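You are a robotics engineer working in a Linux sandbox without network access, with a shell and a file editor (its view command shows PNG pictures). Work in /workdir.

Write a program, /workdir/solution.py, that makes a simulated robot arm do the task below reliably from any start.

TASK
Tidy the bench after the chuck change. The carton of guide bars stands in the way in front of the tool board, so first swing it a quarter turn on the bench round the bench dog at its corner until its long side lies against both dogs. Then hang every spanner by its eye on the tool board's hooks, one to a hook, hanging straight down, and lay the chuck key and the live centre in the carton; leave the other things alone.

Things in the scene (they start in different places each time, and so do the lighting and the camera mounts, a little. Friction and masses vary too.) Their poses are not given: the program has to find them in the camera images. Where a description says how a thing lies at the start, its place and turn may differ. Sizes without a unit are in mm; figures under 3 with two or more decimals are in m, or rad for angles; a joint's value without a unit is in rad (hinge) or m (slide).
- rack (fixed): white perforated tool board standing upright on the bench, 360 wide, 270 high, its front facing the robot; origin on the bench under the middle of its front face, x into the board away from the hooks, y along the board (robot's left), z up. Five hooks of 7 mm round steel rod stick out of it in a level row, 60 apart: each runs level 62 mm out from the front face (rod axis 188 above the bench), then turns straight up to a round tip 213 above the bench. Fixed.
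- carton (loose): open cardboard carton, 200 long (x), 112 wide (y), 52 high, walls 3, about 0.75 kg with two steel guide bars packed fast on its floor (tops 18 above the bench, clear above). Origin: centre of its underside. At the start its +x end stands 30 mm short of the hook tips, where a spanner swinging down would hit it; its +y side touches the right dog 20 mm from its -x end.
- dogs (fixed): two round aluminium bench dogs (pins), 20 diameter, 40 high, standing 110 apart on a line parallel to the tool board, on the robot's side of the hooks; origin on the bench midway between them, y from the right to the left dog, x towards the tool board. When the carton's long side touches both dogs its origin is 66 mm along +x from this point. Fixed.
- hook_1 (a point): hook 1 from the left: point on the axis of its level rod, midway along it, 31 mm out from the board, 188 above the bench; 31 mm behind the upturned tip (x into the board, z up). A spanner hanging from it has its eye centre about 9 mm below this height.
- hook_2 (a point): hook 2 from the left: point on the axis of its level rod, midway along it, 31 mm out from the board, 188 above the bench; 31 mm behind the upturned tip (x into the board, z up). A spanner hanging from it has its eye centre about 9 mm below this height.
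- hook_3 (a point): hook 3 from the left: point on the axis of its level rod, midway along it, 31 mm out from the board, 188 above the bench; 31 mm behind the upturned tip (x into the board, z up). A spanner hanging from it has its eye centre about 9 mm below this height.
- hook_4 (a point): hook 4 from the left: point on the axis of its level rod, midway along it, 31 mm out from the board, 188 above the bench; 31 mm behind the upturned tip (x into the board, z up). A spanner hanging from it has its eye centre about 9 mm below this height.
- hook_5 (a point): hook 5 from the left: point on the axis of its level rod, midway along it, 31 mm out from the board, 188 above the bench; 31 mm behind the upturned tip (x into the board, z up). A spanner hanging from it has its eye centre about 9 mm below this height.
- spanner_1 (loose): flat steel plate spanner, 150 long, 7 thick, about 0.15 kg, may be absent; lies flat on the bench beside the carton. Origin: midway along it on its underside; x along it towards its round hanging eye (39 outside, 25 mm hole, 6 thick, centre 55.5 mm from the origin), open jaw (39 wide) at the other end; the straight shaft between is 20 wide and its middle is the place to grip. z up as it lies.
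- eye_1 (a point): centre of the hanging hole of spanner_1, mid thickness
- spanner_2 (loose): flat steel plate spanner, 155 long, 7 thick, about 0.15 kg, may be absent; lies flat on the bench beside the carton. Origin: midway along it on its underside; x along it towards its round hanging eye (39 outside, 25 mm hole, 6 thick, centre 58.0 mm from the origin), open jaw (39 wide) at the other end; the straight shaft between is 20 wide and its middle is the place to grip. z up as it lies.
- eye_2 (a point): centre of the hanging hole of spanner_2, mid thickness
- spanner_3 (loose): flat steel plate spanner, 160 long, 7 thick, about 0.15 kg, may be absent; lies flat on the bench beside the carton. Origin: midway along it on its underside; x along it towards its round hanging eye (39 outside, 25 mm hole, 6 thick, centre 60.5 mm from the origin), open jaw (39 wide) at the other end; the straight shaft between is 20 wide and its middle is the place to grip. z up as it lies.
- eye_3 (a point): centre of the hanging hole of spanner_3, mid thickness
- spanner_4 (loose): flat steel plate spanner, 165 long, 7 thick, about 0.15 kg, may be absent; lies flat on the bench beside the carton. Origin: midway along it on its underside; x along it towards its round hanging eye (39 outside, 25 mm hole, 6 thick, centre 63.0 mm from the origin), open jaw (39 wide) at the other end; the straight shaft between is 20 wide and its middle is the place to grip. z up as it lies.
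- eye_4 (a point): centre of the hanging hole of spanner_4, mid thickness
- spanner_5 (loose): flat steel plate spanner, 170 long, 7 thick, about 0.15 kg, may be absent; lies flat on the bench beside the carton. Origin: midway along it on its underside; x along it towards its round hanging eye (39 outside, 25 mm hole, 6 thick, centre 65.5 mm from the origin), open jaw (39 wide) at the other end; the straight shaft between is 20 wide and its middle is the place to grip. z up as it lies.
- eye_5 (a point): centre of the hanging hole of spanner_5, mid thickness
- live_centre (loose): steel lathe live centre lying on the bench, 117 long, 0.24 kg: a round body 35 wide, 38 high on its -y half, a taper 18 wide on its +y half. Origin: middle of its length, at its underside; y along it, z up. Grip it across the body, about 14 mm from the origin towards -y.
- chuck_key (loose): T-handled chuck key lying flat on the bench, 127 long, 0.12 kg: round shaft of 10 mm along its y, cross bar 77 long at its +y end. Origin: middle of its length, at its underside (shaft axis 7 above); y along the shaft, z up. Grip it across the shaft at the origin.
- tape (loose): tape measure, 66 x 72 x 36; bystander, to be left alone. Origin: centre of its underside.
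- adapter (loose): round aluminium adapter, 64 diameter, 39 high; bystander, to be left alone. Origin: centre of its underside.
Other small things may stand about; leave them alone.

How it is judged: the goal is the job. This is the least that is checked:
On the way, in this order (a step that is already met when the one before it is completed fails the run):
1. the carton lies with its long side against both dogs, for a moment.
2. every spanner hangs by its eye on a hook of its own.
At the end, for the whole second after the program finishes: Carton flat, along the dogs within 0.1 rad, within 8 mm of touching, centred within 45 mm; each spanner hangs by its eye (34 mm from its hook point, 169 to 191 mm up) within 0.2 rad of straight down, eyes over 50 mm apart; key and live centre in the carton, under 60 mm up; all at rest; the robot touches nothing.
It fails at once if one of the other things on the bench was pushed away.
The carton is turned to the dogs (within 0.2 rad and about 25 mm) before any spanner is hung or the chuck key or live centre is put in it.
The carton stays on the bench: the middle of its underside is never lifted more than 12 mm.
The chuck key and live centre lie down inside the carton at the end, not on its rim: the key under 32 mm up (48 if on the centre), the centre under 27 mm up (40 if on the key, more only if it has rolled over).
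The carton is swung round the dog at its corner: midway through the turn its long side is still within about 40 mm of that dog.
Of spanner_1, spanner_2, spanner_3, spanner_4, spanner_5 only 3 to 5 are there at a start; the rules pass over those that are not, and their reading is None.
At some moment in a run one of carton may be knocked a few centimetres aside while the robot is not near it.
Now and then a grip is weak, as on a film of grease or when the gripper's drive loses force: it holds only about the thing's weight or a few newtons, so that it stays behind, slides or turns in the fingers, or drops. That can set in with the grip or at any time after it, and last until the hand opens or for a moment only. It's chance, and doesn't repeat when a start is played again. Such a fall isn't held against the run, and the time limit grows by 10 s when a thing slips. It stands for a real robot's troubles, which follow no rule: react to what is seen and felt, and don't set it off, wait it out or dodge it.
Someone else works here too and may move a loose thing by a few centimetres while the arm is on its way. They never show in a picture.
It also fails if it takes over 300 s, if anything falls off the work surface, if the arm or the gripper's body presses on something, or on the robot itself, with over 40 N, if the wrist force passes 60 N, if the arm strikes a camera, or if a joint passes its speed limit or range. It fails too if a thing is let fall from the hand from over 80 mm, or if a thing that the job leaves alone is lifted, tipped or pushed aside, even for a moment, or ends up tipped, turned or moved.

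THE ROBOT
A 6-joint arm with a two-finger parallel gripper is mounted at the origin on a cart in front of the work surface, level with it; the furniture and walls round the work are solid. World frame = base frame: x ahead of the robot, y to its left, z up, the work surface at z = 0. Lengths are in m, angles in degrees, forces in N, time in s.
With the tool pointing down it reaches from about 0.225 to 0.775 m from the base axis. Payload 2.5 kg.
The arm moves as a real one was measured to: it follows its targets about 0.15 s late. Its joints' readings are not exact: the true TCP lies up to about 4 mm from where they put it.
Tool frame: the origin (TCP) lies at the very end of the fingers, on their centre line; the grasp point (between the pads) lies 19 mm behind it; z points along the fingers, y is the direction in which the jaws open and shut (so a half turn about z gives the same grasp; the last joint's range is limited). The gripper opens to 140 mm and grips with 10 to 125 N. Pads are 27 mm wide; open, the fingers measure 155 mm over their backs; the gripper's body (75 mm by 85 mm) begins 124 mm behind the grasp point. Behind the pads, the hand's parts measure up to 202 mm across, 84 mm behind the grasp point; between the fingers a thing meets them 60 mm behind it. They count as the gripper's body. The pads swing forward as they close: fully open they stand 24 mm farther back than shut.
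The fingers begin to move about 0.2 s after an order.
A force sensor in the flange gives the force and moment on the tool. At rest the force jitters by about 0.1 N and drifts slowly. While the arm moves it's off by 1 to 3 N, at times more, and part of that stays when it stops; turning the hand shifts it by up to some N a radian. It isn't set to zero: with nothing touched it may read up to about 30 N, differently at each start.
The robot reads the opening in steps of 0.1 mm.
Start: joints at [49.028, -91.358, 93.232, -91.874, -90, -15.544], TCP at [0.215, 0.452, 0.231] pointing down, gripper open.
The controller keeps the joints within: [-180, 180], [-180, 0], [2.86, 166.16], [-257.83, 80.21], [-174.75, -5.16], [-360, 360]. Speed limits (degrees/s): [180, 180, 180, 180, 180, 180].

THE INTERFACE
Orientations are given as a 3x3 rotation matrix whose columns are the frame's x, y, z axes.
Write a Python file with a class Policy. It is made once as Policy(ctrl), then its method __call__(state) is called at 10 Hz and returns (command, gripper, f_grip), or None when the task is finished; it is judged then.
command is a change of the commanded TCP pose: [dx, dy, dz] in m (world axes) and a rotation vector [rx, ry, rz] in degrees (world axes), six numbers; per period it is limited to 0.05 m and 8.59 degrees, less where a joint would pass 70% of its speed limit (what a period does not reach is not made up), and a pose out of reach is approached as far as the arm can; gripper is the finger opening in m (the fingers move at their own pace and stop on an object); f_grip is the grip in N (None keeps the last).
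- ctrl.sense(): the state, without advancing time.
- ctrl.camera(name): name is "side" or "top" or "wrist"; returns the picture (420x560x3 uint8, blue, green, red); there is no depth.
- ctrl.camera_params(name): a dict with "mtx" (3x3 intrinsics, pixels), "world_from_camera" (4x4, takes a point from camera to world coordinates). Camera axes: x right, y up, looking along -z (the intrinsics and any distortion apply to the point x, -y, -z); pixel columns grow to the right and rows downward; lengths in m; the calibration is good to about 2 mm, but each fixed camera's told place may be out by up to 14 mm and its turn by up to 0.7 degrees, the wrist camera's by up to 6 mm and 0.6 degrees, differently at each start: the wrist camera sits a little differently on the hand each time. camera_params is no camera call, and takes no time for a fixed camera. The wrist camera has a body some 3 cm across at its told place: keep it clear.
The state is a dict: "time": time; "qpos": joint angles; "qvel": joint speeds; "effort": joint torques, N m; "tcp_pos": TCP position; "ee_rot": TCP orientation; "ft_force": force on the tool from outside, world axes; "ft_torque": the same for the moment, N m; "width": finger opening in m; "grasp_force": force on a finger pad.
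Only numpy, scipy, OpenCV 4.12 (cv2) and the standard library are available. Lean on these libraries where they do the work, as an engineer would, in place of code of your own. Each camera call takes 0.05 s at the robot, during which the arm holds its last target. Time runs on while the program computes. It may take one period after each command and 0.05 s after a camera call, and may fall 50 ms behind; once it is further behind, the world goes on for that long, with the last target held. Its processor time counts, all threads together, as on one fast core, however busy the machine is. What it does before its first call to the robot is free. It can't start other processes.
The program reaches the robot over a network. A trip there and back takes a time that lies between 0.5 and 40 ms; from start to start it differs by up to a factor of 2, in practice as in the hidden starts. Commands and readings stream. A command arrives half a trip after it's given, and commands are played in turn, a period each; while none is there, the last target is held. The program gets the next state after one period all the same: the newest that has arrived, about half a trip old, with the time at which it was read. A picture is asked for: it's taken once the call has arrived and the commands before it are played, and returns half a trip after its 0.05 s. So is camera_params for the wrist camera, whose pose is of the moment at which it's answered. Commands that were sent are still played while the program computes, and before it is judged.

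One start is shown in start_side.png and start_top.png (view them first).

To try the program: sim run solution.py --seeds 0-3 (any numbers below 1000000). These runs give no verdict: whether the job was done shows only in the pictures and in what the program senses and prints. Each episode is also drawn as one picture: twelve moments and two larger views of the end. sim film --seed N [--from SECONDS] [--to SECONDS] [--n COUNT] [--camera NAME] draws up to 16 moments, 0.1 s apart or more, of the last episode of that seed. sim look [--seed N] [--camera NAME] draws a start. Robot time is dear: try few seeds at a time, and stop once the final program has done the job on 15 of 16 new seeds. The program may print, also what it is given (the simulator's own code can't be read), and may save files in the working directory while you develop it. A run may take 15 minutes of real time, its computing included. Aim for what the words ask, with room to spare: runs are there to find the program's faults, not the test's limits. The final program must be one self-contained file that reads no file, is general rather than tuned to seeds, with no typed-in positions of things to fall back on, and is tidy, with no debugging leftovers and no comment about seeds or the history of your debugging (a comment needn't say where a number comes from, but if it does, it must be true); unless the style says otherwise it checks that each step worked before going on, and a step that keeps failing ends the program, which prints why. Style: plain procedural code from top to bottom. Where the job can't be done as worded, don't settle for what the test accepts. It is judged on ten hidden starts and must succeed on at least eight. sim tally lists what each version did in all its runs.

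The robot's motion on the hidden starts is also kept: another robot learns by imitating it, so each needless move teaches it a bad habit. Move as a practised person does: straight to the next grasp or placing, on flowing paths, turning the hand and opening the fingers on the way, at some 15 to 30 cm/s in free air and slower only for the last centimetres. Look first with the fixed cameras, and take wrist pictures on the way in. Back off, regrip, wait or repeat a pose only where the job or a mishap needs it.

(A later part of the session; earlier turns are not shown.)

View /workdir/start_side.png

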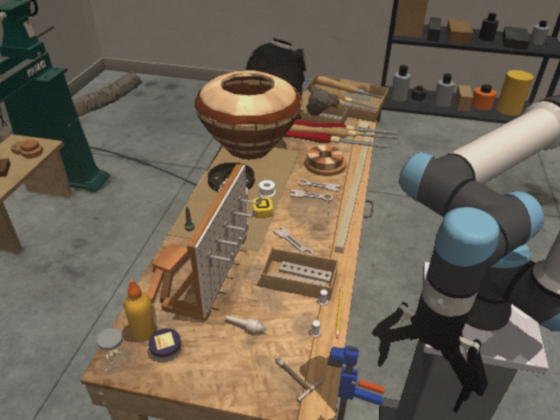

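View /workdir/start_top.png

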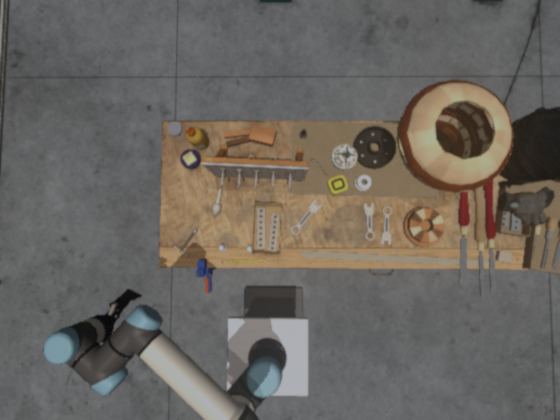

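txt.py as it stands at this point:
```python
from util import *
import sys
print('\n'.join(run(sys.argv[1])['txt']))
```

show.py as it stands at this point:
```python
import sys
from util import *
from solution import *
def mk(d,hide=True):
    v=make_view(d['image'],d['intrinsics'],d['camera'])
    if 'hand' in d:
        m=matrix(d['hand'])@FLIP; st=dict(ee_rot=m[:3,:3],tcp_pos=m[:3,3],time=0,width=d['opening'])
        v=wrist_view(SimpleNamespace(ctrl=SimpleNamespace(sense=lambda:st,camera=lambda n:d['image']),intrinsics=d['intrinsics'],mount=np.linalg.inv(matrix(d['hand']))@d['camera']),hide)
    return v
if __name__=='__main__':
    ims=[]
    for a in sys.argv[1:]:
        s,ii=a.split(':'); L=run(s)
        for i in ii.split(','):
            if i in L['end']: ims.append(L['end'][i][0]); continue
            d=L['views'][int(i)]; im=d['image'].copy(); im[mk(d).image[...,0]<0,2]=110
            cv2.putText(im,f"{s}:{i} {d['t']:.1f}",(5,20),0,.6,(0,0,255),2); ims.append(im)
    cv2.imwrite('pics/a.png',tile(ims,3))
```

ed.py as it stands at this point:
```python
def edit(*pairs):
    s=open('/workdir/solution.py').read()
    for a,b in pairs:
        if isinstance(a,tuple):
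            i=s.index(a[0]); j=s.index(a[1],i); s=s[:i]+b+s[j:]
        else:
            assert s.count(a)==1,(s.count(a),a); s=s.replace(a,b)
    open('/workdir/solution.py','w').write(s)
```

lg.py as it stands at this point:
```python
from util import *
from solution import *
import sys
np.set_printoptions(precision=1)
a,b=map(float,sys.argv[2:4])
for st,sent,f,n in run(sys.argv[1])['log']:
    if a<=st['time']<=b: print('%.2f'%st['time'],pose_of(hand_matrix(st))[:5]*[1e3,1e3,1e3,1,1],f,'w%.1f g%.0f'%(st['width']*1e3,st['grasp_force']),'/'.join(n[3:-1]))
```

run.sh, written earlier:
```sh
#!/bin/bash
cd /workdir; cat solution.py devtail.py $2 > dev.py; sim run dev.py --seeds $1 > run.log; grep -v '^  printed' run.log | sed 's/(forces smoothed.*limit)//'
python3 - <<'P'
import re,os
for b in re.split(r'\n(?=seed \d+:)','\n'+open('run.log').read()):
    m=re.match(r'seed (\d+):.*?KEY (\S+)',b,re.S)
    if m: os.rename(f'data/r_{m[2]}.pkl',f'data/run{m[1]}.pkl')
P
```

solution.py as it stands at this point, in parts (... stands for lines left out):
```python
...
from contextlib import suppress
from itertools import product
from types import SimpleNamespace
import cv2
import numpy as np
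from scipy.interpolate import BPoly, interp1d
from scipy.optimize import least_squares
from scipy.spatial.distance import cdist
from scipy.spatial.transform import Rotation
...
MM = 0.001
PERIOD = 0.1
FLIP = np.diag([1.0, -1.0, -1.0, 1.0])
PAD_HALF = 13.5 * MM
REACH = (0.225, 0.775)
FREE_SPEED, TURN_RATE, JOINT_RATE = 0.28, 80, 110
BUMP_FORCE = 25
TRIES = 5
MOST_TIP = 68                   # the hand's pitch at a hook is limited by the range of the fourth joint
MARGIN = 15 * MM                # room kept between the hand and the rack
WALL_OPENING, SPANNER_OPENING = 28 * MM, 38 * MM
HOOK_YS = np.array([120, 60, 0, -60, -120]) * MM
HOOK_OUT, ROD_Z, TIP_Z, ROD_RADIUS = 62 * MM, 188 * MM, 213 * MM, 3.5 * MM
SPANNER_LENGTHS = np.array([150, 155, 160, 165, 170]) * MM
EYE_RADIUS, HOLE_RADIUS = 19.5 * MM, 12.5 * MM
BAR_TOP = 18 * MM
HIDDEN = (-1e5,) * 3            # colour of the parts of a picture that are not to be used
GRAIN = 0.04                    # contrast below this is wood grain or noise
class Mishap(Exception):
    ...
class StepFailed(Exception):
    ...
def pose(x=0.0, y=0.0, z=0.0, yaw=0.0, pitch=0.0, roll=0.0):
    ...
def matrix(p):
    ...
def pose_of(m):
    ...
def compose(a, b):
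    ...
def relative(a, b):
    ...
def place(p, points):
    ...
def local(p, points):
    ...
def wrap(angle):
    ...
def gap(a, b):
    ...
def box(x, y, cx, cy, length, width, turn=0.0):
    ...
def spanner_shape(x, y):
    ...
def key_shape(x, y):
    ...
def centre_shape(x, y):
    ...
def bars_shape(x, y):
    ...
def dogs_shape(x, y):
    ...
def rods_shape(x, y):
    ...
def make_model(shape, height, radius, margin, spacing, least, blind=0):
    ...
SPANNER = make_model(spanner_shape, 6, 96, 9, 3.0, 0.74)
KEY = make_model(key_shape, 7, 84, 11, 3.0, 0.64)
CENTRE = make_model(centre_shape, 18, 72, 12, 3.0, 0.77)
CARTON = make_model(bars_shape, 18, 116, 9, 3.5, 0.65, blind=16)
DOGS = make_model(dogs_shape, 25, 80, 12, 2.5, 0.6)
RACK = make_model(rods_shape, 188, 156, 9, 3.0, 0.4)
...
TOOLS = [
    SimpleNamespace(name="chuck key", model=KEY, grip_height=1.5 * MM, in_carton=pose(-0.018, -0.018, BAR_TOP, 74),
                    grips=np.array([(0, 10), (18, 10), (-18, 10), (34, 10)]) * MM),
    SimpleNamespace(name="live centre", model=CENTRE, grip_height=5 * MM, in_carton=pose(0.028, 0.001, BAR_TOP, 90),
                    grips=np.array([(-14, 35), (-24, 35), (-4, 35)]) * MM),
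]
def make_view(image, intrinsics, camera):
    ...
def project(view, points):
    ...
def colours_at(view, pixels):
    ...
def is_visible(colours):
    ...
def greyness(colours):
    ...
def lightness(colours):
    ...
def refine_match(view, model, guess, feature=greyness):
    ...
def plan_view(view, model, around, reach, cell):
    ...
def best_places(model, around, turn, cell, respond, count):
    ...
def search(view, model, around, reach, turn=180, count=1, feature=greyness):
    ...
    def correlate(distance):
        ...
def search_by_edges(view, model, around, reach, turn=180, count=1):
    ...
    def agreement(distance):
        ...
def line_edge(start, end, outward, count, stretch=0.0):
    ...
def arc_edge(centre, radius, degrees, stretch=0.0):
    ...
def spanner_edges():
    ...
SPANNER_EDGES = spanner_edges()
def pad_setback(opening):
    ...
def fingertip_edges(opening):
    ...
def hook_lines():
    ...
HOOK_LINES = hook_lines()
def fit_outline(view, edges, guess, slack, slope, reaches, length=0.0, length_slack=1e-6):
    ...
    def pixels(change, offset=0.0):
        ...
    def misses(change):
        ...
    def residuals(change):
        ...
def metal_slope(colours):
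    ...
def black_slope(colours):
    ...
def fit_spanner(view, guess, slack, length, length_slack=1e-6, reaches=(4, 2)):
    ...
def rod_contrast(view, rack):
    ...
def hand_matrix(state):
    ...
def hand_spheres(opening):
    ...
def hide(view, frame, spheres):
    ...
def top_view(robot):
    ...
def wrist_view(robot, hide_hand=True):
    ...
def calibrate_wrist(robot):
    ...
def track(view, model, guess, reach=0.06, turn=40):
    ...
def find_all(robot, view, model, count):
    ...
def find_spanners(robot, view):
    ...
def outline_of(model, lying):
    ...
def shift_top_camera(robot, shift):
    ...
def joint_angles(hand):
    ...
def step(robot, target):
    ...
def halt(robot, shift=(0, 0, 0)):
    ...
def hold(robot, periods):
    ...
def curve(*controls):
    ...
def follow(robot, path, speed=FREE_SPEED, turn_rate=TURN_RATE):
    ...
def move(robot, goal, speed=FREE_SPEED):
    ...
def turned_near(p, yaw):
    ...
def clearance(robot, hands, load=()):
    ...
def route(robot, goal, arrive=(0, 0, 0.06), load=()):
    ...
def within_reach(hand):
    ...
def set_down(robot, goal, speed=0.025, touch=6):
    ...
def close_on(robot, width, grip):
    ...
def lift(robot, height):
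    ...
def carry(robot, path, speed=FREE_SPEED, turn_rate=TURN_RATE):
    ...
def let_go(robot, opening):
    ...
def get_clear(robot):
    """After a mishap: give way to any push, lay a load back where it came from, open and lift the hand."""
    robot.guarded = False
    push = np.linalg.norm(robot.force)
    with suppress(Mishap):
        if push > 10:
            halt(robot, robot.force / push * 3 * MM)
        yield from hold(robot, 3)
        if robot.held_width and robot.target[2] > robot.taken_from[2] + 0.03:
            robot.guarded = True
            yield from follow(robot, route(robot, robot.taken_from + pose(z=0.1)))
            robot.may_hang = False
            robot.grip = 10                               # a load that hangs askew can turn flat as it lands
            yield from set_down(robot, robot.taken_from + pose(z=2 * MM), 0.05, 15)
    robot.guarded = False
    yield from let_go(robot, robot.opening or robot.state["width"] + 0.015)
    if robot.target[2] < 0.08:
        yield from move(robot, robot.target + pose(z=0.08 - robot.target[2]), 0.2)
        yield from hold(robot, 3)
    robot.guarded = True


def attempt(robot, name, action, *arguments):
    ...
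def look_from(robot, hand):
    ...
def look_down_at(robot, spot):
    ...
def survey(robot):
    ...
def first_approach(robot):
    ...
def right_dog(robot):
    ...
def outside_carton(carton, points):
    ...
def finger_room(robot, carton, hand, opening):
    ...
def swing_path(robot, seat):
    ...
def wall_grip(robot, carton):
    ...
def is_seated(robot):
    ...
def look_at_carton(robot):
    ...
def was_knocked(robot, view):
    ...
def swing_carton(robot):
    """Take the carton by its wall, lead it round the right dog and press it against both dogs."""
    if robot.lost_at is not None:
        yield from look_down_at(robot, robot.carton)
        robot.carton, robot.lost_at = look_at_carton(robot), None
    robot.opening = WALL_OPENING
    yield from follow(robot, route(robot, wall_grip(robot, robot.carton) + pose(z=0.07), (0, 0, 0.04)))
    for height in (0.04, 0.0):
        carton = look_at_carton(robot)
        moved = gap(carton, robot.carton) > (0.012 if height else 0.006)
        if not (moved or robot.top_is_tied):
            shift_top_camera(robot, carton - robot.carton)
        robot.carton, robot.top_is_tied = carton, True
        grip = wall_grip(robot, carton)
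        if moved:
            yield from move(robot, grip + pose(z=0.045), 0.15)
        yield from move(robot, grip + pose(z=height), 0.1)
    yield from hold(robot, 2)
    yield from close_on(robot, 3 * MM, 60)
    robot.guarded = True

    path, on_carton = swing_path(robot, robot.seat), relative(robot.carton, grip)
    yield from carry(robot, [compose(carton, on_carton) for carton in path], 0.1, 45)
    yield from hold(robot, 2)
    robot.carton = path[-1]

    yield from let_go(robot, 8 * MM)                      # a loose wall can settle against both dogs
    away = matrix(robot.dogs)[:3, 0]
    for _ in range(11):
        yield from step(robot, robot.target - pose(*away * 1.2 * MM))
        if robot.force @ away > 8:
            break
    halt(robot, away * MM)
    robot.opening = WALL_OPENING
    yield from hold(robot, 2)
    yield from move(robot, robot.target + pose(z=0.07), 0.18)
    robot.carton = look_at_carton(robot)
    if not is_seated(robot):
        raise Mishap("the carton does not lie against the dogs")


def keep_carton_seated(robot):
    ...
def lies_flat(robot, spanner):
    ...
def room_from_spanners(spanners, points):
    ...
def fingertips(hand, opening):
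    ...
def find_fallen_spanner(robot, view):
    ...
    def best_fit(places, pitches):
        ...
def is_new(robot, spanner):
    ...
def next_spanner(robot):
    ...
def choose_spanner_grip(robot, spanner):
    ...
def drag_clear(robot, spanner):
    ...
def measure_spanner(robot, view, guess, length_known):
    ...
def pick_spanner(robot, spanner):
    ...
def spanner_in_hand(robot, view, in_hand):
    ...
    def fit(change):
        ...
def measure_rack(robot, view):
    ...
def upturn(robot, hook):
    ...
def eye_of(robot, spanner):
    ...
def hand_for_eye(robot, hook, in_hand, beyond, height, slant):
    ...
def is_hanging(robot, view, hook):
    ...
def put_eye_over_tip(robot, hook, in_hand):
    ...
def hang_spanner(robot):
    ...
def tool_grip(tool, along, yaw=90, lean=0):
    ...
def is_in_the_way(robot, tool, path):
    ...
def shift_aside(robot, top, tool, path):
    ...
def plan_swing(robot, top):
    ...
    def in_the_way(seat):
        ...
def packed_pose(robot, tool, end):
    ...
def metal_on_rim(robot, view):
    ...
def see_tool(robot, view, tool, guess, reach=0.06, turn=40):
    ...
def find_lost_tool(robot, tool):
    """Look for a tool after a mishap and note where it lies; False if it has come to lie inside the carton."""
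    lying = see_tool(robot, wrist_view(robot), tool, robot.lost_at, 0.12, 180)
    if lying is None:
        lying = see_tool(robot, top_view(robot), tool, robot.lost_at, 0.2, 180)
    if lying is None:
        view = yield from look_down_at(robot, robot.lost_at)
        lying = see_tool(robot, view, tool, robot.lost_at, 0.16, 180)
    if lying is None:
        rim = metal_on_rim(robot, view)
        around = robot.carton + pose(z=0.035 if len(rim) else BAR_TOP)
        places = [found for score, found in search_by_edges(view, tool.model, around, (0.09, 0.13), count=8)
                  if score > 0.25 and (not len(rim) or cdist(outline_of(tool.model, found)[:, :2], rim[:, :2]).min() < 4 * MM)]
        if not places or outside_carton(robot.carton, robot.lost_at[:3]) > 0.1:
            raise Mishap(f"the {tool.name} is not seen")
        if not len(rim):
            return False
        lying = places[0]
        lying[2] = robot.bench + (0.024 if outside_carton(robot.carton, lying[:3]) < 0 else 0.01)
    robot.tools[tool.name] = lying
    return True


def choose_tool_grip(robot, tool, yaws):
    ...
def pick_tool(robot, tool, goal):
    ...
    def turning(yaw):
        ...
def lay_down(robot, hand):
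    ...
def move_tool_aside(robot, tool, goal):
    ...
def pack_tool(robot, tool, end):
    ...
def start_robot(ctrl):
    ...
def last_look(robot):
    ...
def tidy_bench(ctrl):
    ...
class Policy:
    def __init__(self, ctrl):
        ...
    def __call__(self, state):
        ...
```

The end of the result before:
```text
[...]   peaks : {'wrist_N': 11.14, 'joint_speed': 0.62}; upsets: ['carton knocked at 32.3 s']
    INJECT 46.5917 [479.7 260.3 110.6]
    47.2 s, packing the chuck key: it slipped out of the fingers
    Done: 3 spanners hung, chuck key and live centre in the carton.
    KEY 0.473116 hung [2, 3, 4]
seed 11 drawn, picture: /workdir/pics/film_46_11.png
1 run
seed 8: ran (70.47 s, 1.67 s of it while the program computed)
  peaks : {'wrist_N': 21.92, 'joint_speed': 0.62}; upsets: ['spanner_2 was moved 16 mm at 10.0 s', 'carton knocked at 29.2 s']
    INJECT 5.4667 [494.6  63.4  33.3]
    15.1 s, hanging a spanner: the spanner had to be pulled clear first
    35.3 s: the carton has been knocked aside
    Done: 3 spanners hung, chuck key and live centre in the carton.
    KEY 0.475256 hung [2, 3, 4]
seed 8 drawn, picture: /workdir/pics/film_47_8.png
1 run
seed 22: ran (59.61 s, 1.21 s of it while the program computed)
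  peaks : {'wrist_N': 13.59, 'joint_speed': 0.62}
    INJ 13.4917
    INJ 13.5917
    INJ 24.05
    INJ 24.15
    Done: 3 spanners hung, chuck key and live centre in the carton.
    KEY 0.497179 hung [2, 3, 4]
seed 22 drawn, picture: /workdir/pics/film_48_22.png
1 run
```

```bash
cd /workdir; python3 txt.py 22 | grep in_hand; python3 txt.py 8 | awk '$1>8 && $1<18' | cut -c1-170|grep -v fit_sp; python3 txt.py 10 | awk '$1>15 && $1<28' | cut -c1-170; python3 show.py 10:wrist,side 11:wrist 8:wrist 22:wrist,side; python3 txt.py 10 | grep is_hang; sim film --seed 10 --from 29 --to 33.5 --n 16 --camera wrist
```

View /workdir/pics/a.png

```text
14.7 v11 spanner_in_hand <put_eye_over_tip [22.1  0.   2.7  0.2 19.4 -0.1]
15.0 v12 spanner_in_hand <put_eye_over_tip [21.9  0.   3.   0.1 19.  -0.1]
16.0 v13 spanner_in_hand <put_eye_over_tip [22.  -0.   2.9  0.2 19.  -0.2]
26.4 v19 spanner_in_hand <put_eye_over_tip [-11.3  -0.  -10.9   0.1  20.9   0.1]
26.7 v20 spanner_in_hand <put_eye_over_tip [-11.2   0.  -11.2   0.1  20.9   0.3]
27.4 v21 spanner_in_hand <put_eye_over_tip [-11.4   0.  -11.    0.   20.6   0.1]
38.0 v27 spanner_in_hand <put_eye_over_tip [ 7.5 -0.1 -3.7  0.2 20.5 -0.1]
38.4 v28 spanner_in_hand <put_eye_over_tip [ 7.4 -0.2 -4.1  0.2 20.4 -0.1]
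39.2 v29 spanner_in_hand <put_eye_over_tip [ 6.9 -0.1 -3.3  0.3 19.  -0.1]
8.8 v6 track <look_at_carton [494.6  95.    0.   91.7   0.    0. ]
8.8 v6 is_seated <swing_carton True
8.8 v7 track <was_knocked [499.1  93.5   0.   91.1   0.    0. ]
8.8 v7 was_knocked <next_spanner False
8.8 v7 is_seated <keep_carton_seated True
16.4 v8 track <was_knocked [496.8  92.8   0.   91.1   0.    0. ]
16.4 v8 was_knocked <next_spanner False
16.4 v8 find_all <find_spanners ([ 556.9 -197.5    0.   -17.4    0.     0. ], [ 573.1 -424.7    0.    83.1    0.     0. ], [ 497.1 -375.2    0.    85.1    0.     0. ])
16.4 v8 choose_spanner_grip <choose_spanner_grip [ -6.1   0.    5.6   0.  -20.    0. ]
17.5 v9 track <measure_spanner [ 555.4 -197.5    0.   -17.4    0.     0. ]
17.9 v10 track <measure_spanner [ 556.2 -197.3    0.   -16.7    0.     0. ]
17.5 v11 is_hanging <hang_spanner False
17.5 v12 track <was_knocked None
17.5 v12 was_knocked <next_spanner False
17.5 v12 find_all <find_spanners ([ 529.3 -469.5    0.7    1.3    0.     0. ], [ 526.8 -367.2    0.7 -176.4    0.     0. ], [ 522.8 -260.8    0.7  176.4    0.     0. ])
19.2 v13 track <was_knocked [512.6  77.3   0.   87.8   0.    0. ]
19.2 v13 was_knocked <look_down_at False
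19.2 v13 find_fallen_spanner <next_spanner [565.5  61.6  48.5   1.7  38.6  -2.7]
19.2 v13 choose_spanner_grip <pick_spanner [ 15.9   0.    5.6   0.  -20.    0. ]
19.9 v14 fit_spanner <measure_spanner (0.9200, [564.5  61.6  51.2   2.1  40.2  -3. ], 0.1500)
20.3 v15 fit_spanner <measure_spanner (0.9280, [564.1  61.6  50.7   2.1  39.7  -3.7], 0.1500)
20.7 v16 fit_spanner <measure_spanner (0.9280, [563.9  61.5  52.1   2.1  39.8  -3.2], 0.1500)
24.4 v17 spanner_in_hand <put_eye_over_tip [-11.9   0.1  -8.2  -0.1  20.1  -0.1]
24.4 v17 fit_outline <measure_rack (1.00, [719.7   3.1   3.5  -2.5  -0.    0. ], 0.0000)
24.6 v18 spanner_in_hand <put_eye_over_tip [-11.9   0.   -8.2  -0.   20.   -0.3]
24.6 v18 fit_outline <measure_rack (0.93, [719.9   3.    3.3  -2.6  -0.   -0. ], 0.0000)
25.4 v19 spanner_in_hand <put_eye_over_tip [-12.    0.   -8.7  -0.1  19.9  -0.3]
27.8 v20 is_hanging <hang_spanner True
27.8 v21 track <was_knocked None
27.8 v21 was_knocked <next_spanner False
27.8 v21 is_seated <keep_carton_seated True
27.8 v21 choose_spanner_grip <pick_spanner [ -6.1   0.    5.6   0.  -20.    0. ]
17.5 v11 is_hanging <hang_spanner False
27.8 v20 is_hanging <hang_spanner True
39.5 v28 is_hanging <hang_spanner True
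50.8 v36 is_hanging <hang_spanner True
60.7 v44 is_hanging <hang_spanner True
picture: /workdir/pics/part_0_10.png
```

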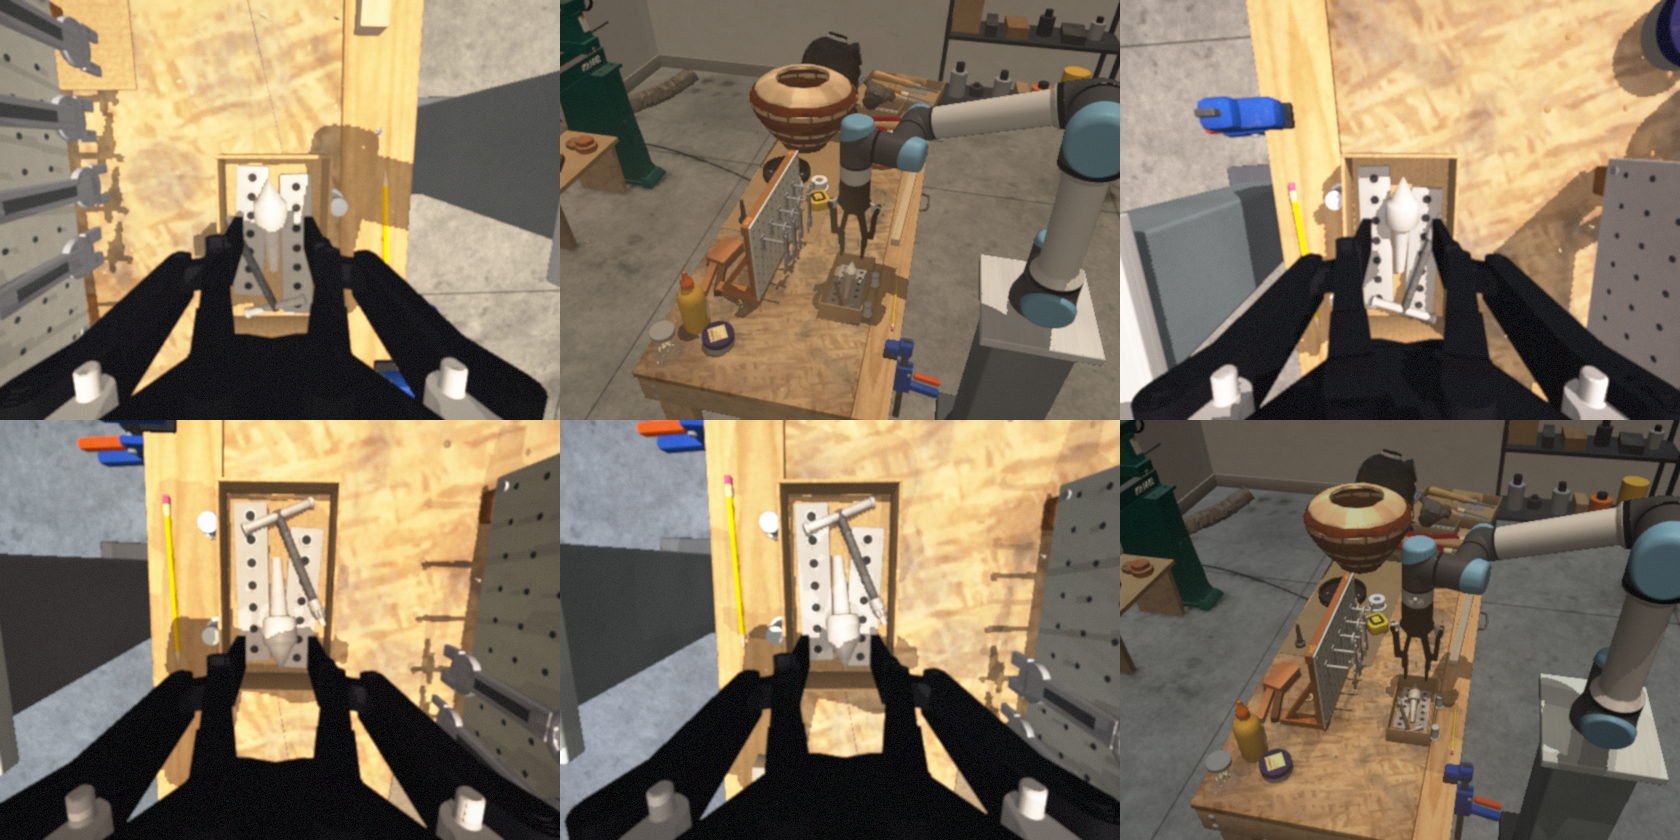

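```bash
cd /workdir; python3 - <<'E'
from ed import edit
edit(("""    yield from carry(robot, [compose(carton, on_carton) for carton in path], 0.1, 45)
    yield from hold(robot, 2)
    robot.carton = path[-1]
""","""    try:
        yield from carry(robot, [compose(carton, on_carton) for carton in path], 0.1, 45)
        yield from hold(robot, 2)
    finally:
        robot.carton = compose(robot.target, relative(on_carton, pose())) * [1, 1, 0, 1, 0, 0]
"""),
("        if robot.held_width and robot.target[2] > robot.taken_from[2] + 0.03:\n","        height = robot.target[2] - robot.taken_from[2] if robot.held_width else 0\n        if height > 0.01:\n"),
("robot.taken_from + pose(z=0.1)))","robot.taken_from + pose(z=min(0.09, 0.6 * height))))"),("score > 0.25 and","score > 0.2 and"))
E
cat > i6.py <<'E'
_hs=hang_spanner
def hang_spanner(robot):
    h=yield from _hs(robot)
    if len(robot.hung)<3:
        yield from hold(robot,8); out=[]
        for k in range(8):
            ims=[]
            for j in range(6):
                ims.append(cv2.GaussianBlur(robot.ctrl.c.camera('wrist')[60:330,220:340,1].astype(np.float32),None,1.5)); yield from hold(robot,1)
            out.append(int(np.sort(np.ptp(ims,axis=0).ravel())[-30])); yield from hold(robot,8)
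        print('motion',out)
    return h
_n=[0]
def _inject(names,st,r):
    if _R[0].held_width and 'swing_carton' in names and _n[0]<16:
        _n[0]+=1
        if _n[0]>8: return r[0],.004,10
    return r
E
./run.sh 20 i6.py; python3 txt.py 20 | grep choose_sp; python3 - <<'E'
from show import *
L=run(22)['log'];t=np.array([l[0]['time'] for l in L]);p=np.array([l[0]['tcp_pos'] for l in L])
v=np.linalg.norm(np.diff(p,axis=0),axis=1)/np.diff(t);im=np.full((800,1800,3),255,np.uint8)
cv2.polylines(im,[np.c_[t[1:]*30,380-v*1000].astype(np.int32)],False,(200,0,0));cv2.polylines(im,[np.c_[t*30,380-p[:,2]*1000].astype(np.int32)],False,(0,0,200));im[80:381:100,::3]=0
cv2.polylines(im,[np.c_[450-p[:,1]*900,780-p[:,2]*900].astype(np.int32),np.c_[1350-p[:,1]*900,1000-p[:,0]*900].astype(np.int32)],False,(0,0,0));cv2.imwrite('pics/a.png',im)
E
```

View /workdir/pics/a.png

```text
seed 20: ran (118.15 s, 1.76 s of it while the program computed)
  peaks : {'wrist_N': 21.25, 'joint_speed': 0.63}; upsets: ['spanner_1 was moved 26 mm at 9.8 s']
    motion [48, 32, 18, 17, 11, 12, 14, 18]
    motion [66, 44, 27, 8, 4, 5, 4, 5]
    65.6 s, hanging a spanner: it slipped out of the fingers
    motion [65, 44, 22, 14, 11, 8, 7, 8]
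    Done: 4 spanners hung, chuck key and live centre in the carton.
    KEY 0.506796 hung [1, 2, 3, 4]
seed 20 drawn, picture: /workdir/pics/film_49_20.png
1 run
8.9 v7 choose_spanner_grip <pick_spanner [ -6.1   0.    5.6   0.  -20.    0. ]
10.5 v8 choose_spanner_grip <pick_spanner [ -6.1   0.    5.6   0.  -20.    0. ]
34.0 v15 choose_spanner_grip <pick_spanner [ -6.1   0.    5.6   0.  -20.    0. ]
60.3 v23 choose_spanner_grip <pick_spanner [ -6.1   0.    5.6   0.  -20.    0. ]
66.7 v27 choose_spanner_grip <pick_spanner [ -6.1   0.    5.6   0.  -20.    0. ]
90.2 v35 choose_spanner_grip <pick_spanner [2.3 0.  2.2 0.  5.  0. ]
```

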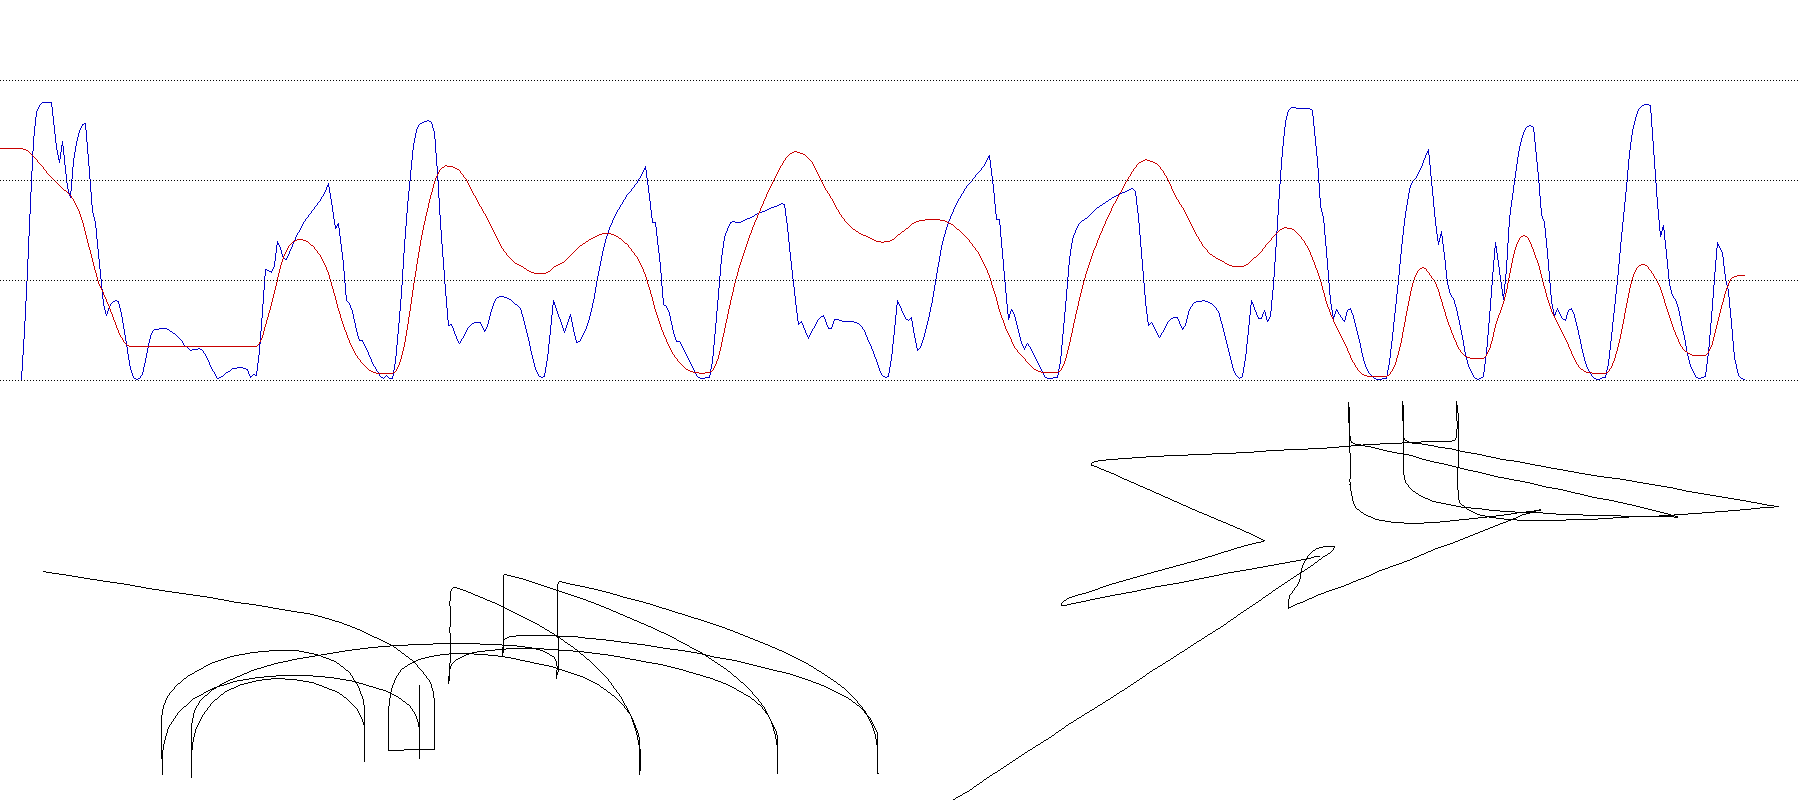

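```bash
cd /workdir; python3 lg.py 20 64.5 70; python3 txt.py 20 | awk '$1>62 && $1<70' | cut -c1-150 | grep -v track
```

```text
64.59 [ 545.6 -405.8   13.3  174.8  -20. ] [-0.6  0.2 -0.3] w38.0 g0 hang_spanner/pick_spanner/set_down
64.69 [ 545.6 -405.7   11.2  174.9  -20. ] [ 0.2  0.3 -0.1] w38.0 g0 hang_spanner/pick_spanner/set_down
64.79 [ 545.5 -405.6    9.8  174.9  -20. ] [0.1 0.  0.2] w38.0 g0 hang_spanner/pick_spanner/set_down
64.89 [ 545.5 -405.6    9.   175.   -20. ] [ 0.  -0.1  0.3] w38.0 g0 hang_spanner/pick_spanner/close_on/hold
64.99 [ 545.5 -405.5    8.6  175.   -20. ] [ 0.3 -0.4  0. ] w38.0 g0 hang_spanner/pick_spanner/close_on/hold
65.09 [ 545.5 -405.6    8.6  175.   -20. ] [ 0.  -0.1  0.1] w38.0 g0 hang_spanner/pick_spanner/close_on/hold
65.19 [ 545.6 -405.6    8.6  175.   -20. ] [-0.1  0.2  6.1] w16.5 g39 hang_spanner/pick_spanner/close_on/hold
65.29 [ 545.6 -405.7    8.8  175.   -20. ] [ 0.4 -0.3  1.6] w15.6 g51 hang_spanner/pick_spanner/lift/move/follow
65.39 [ 545.5 -405.6    8.9  175.   -20. ] [ 0.   0.5 -2.4] w15.6 g51 hang_spanner/pick_spanner/lift/move/follow
65.49 [ 545.4 -405.4   10.9  175.   -20. ] [ 0.2 -0.1 -1.1] w19.2 g6 hang_spanner/pick_spanner/lift/move/follow
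65.59 [ 545.4 -405.5   16.2  175.   -20. ] [-0.4 -1.  -0.4] w4.3 g0 hold
65.69 [ 545.5 -405.6   24.4  175.   -20. ] [-0.3  0.9 -0.6] w0.0 g0 hold
65.79 [ 545.5 -405.7   33.7  175.   -20. ] [-0.5 -0.6  0.3] w0.0 g0 hold
65.89 [ 545.6 -405.7   41.3  175.   -20. ] [ 0.4 -0.5 -0.1] w0.0 g0 let_go/hold
65.99 [ 545.6 -405.7   46.1  175.   -20. ] [-0.   0.8 -0.2] w0.0 g0 let_go/hold
66.09 [ 545.6 -405.6   47.9  175.   -20. ] [ 0.1  0.1 -0.3] w0.0 g0 let_go/hold
66.19 [ 545.5 -405.6   48.4  175.   -20. ] [-0.4  0.2  0.1] w14.8 g0 move/follow
66.29 [ 545.5 -405.5   48.8  175.   -20. ] [-0.2 -0.2  0.3] w15.0 g0 move/follow
66.39 [ 545.4 -405.5   51.5  175.   -20. ] [ 0.9 -0.4 -0.2] w15.0 g0 hold
66.49 [ 545.5 -405.5   57.3  175.   -20. ] [-0.3 -0.2 -0.1] w15.0 g0 hold
66.59 [ 545.5 -405.6   64.6  175.   -20. ] [-1.   0.  -0.4] w15.0 g0 hold
66.69 [ 545.6 -405.6   72.   175.   -20. ] [ 0.7 -0.2 -0.2] w15.0 g0 hang_spanner/pick_spanner/follow
67.06 [ 545.6 -405.5   79.7  174.9  -20. ] [0.1 0.2 0.1] w15.0 g0 hang_spanner/pick_spanner/move/follow
67.21 [ 546.2 -405.    77.3  174.3  -20. ] [-0.4  0.1  0.6] w25.0 g0 hang_spanner/pick_spanner/move/follow
67.31 [ 546.7 -404.6   73.4  173.9  -20. ] [-0.5 -0.1  1.5] w38.0 g0 hang_spanner/pick_spanner/move/follow
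67.41 [ 547.  -404.4   66.9  173.6  -20. ] [ 0.3 -0.2  0.3] w38.0 g0 hang_spanner/pick_spanner/move/follow
67.57 [ 547.  -404.3   55.3  173.5  -20. ] [ 0.5 -0.6 -0. ] w38.0 g0 hang_spanner/pick_spanner/move/follow
67.67 [ 546.7 -404.8   48.5  173.9  -20. ] [-0.3 -0.2 -0.4] w38.0 g0 hang_spanner/pick_spanner/move/follow
67.77 [ 546.1 -405.3   40.9  174.4  -20. ] [ 0.3  0.5 -0.2] w38.0 g0 hang_spanner/pick_spanner/move/follow
67.87 [ 545.8 -405.6   33.9  174.8  -20. ] [-0.4 -0.5  0.7] w38.0 g0 hang_spanner/pick_spanner/set_down
68.02 [ 545.6 -405.7   26.4  174.9  -20. ] [-0.5  0.4 -0.3] w38.0 g0 hang_spanner/pick_spanner/set_down
68.12 [ 545.5 -405.7   22.4  174.9  -20. ] [0.1 0.6 0.3] w38.0 g0 hang_spanner/pick_spanner/set_down
68.22 [ 545.5 -405.7   18.5  174.9  -20. ] [-0.1 -0.   0.1] w38.0 g0 hang_spanner/pick_spanner/set_down
68.32 [ 545.5 -405.6   15.3  175.   -20. ] [ 0.  -0.2  0.6] w38.0 g0 hang_spanner/pick_spanner/set_down
68.42 [ 545.4 -405.6   12.8  175.   -20. ] [ 0.2  0.1 -0.2] w38.0 g0 hang_spanner/pick_spanner/set_down
68.52 [ 545.3 -405.6   11.   175.   -20. ] [-0.  -0.3  0.3] w38.0 g0 hang_spanner/pick_spanner/set_down
68.62 [ 545.3 -405.6    9.7  175.   -20. ] [ 0.  -0.3  0.1] w38.0 g0 hang_spanner/pick_spanner/set_down
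68.72 [ 545.2 -405.6    9.   175.   -20. ] [-0.1 -0.6  0.3] w38.0 g0 hang_spanner/pick_spanner/close_on/hold
68.82 [ 545.2 -405.5    8.7  175.   -20. ] [-0.5 -0.1  0.1] w38.0 g0 hang_spanner/pick_spanner/close_on/hold
68.92 [ 545.2 -405.6    8.7  175.   -20. ] [-0.   0.2  0.1] w38.0 g0 hang_spanner/pick_spanner/close_on/hold
69.02 [ 545.3 -405.6    8.7  175.   -20. ] [-0.8  0.9  6. ] w16.5 g39 hang_spanner/pick_spanner/close_on/hold
69.12 [ 545.4 -405.7    8.9  175.   -20. ] [-0.3  0.4  1.4] w15.6 g51 hang_spanner/pick_spanner/lift/move/follow
69.22 [ 545.3 -405.6    9.   175.   -20. ] [ 0.3  0.6 -1.9] w15.6 g51 hang_spanner/pick_spanner/lift/move/follow
69.32 [ 545.1 -405.4   10.9  175.   -20. ] [ 0.1  0.3 -2. ] w15.6 g51 hang_spanner/pick_spanner/lift/move/follow
69.42 [ 545.  -405.4   16.1  175.   -20. ] [ 0.8 -0.  -2.2] w15.6 g51 hang_spanner
69.52 [ 545.  -405.3   24.6  174.8  -19.9] [-0.3 -0.6 -1.6] w15.6 g51 hang_spanner
69.62 [ 544.9 -404.8   36.7  173.4  -19.6] [ 0.4 -0.9 -0.8] w15.6 g51 hang_spanner
69.72 [ 544.8 -402.5   50.5  170.5  -18.9] [-0.6 -0.5 -0.4] w15.6 g51 hang_spanner
69.82 [ 544.4 -397.8   64.5  165.7  -17.9] [-0.6  0.8 -0.6] w15.6 g51 hang_spanner
69.92 [ 544.  -390.4   78.2  159.2  -16.6] [-0.2  0.7 -0.3] w15.6 g51 hang_spanner
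63.2 v24 fit_spanner <measure_spanner (0.8545, [ 540.1 -406.     2.5  174.6   -0.    -0. ], 0.1605)
63.2 v24 fit_spanner <measure_spanner (0.8545, [ 539.7 -405.8    3.2  174.5   -0.    -0. ], 0.1600)
63.6 v25 fit_spanner <measure_spanner (0.9765, [ 540.2 -405.5    2.5  174.7    0.     0. ], 0.1606)
63.6 v25 fit_spanner <measure_spanner (0.9765, [ 539.8 -405.4    3.1  174.7   -0.     0. ], 0.1600)
64.0 v26 fit_spanner <measure_spanner (0.9418, [ 540.  -405.1    2.5  175.     0.    -0. ], 0.1608)
64.0 v26 fit_spanner <measure_spanner (0.9578, [ 539.4 -405.     3.2  175.    -0.    -0. ], 0.1600)
66.7 v27 was_knocked <next_spanner False
66.7 v27 find_all <find_spanners ([ 542.6 -401.8    2.7  171.7    0.     0. ])
66.7 v27 choose_spanner_grip <pick_spanner [ -6.1   0.    5.6   0.  -20.    0. ]
67.1 v28 fit_spanner <measure_spanner (0.8960, [ 540.  -405.3    2.7  175.    -0.    -0. ], 0.1608)
67.1 v28 fit_spanner <measure_spanner (0.8960, [ 539.5 -405.3    3.3  175.    -0.     0. ], 0.1600)
67.4 v29 fit_spanner <measure_spanner (1.0000, [ 539.2 -405.2    2.7  174.9    0.    -0. ], 0.1598)
67.4 v29 fit_spanner <measure_spanner (1.0000, [ 539.5 -405.2    2.1  174.9   -0.    -0. ], 0.1600)
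67.9 v30 fit_spanner <measure_spanner (0.9600, [ 539.6 -405.1    2.7  175.     0.     0. ], 0.1605)
67.9 v30 fit_spanner <measure_spanner (0.9520, [ 539.2 -405.     3.1  175.    -0.     0. ], 0.1600)
```

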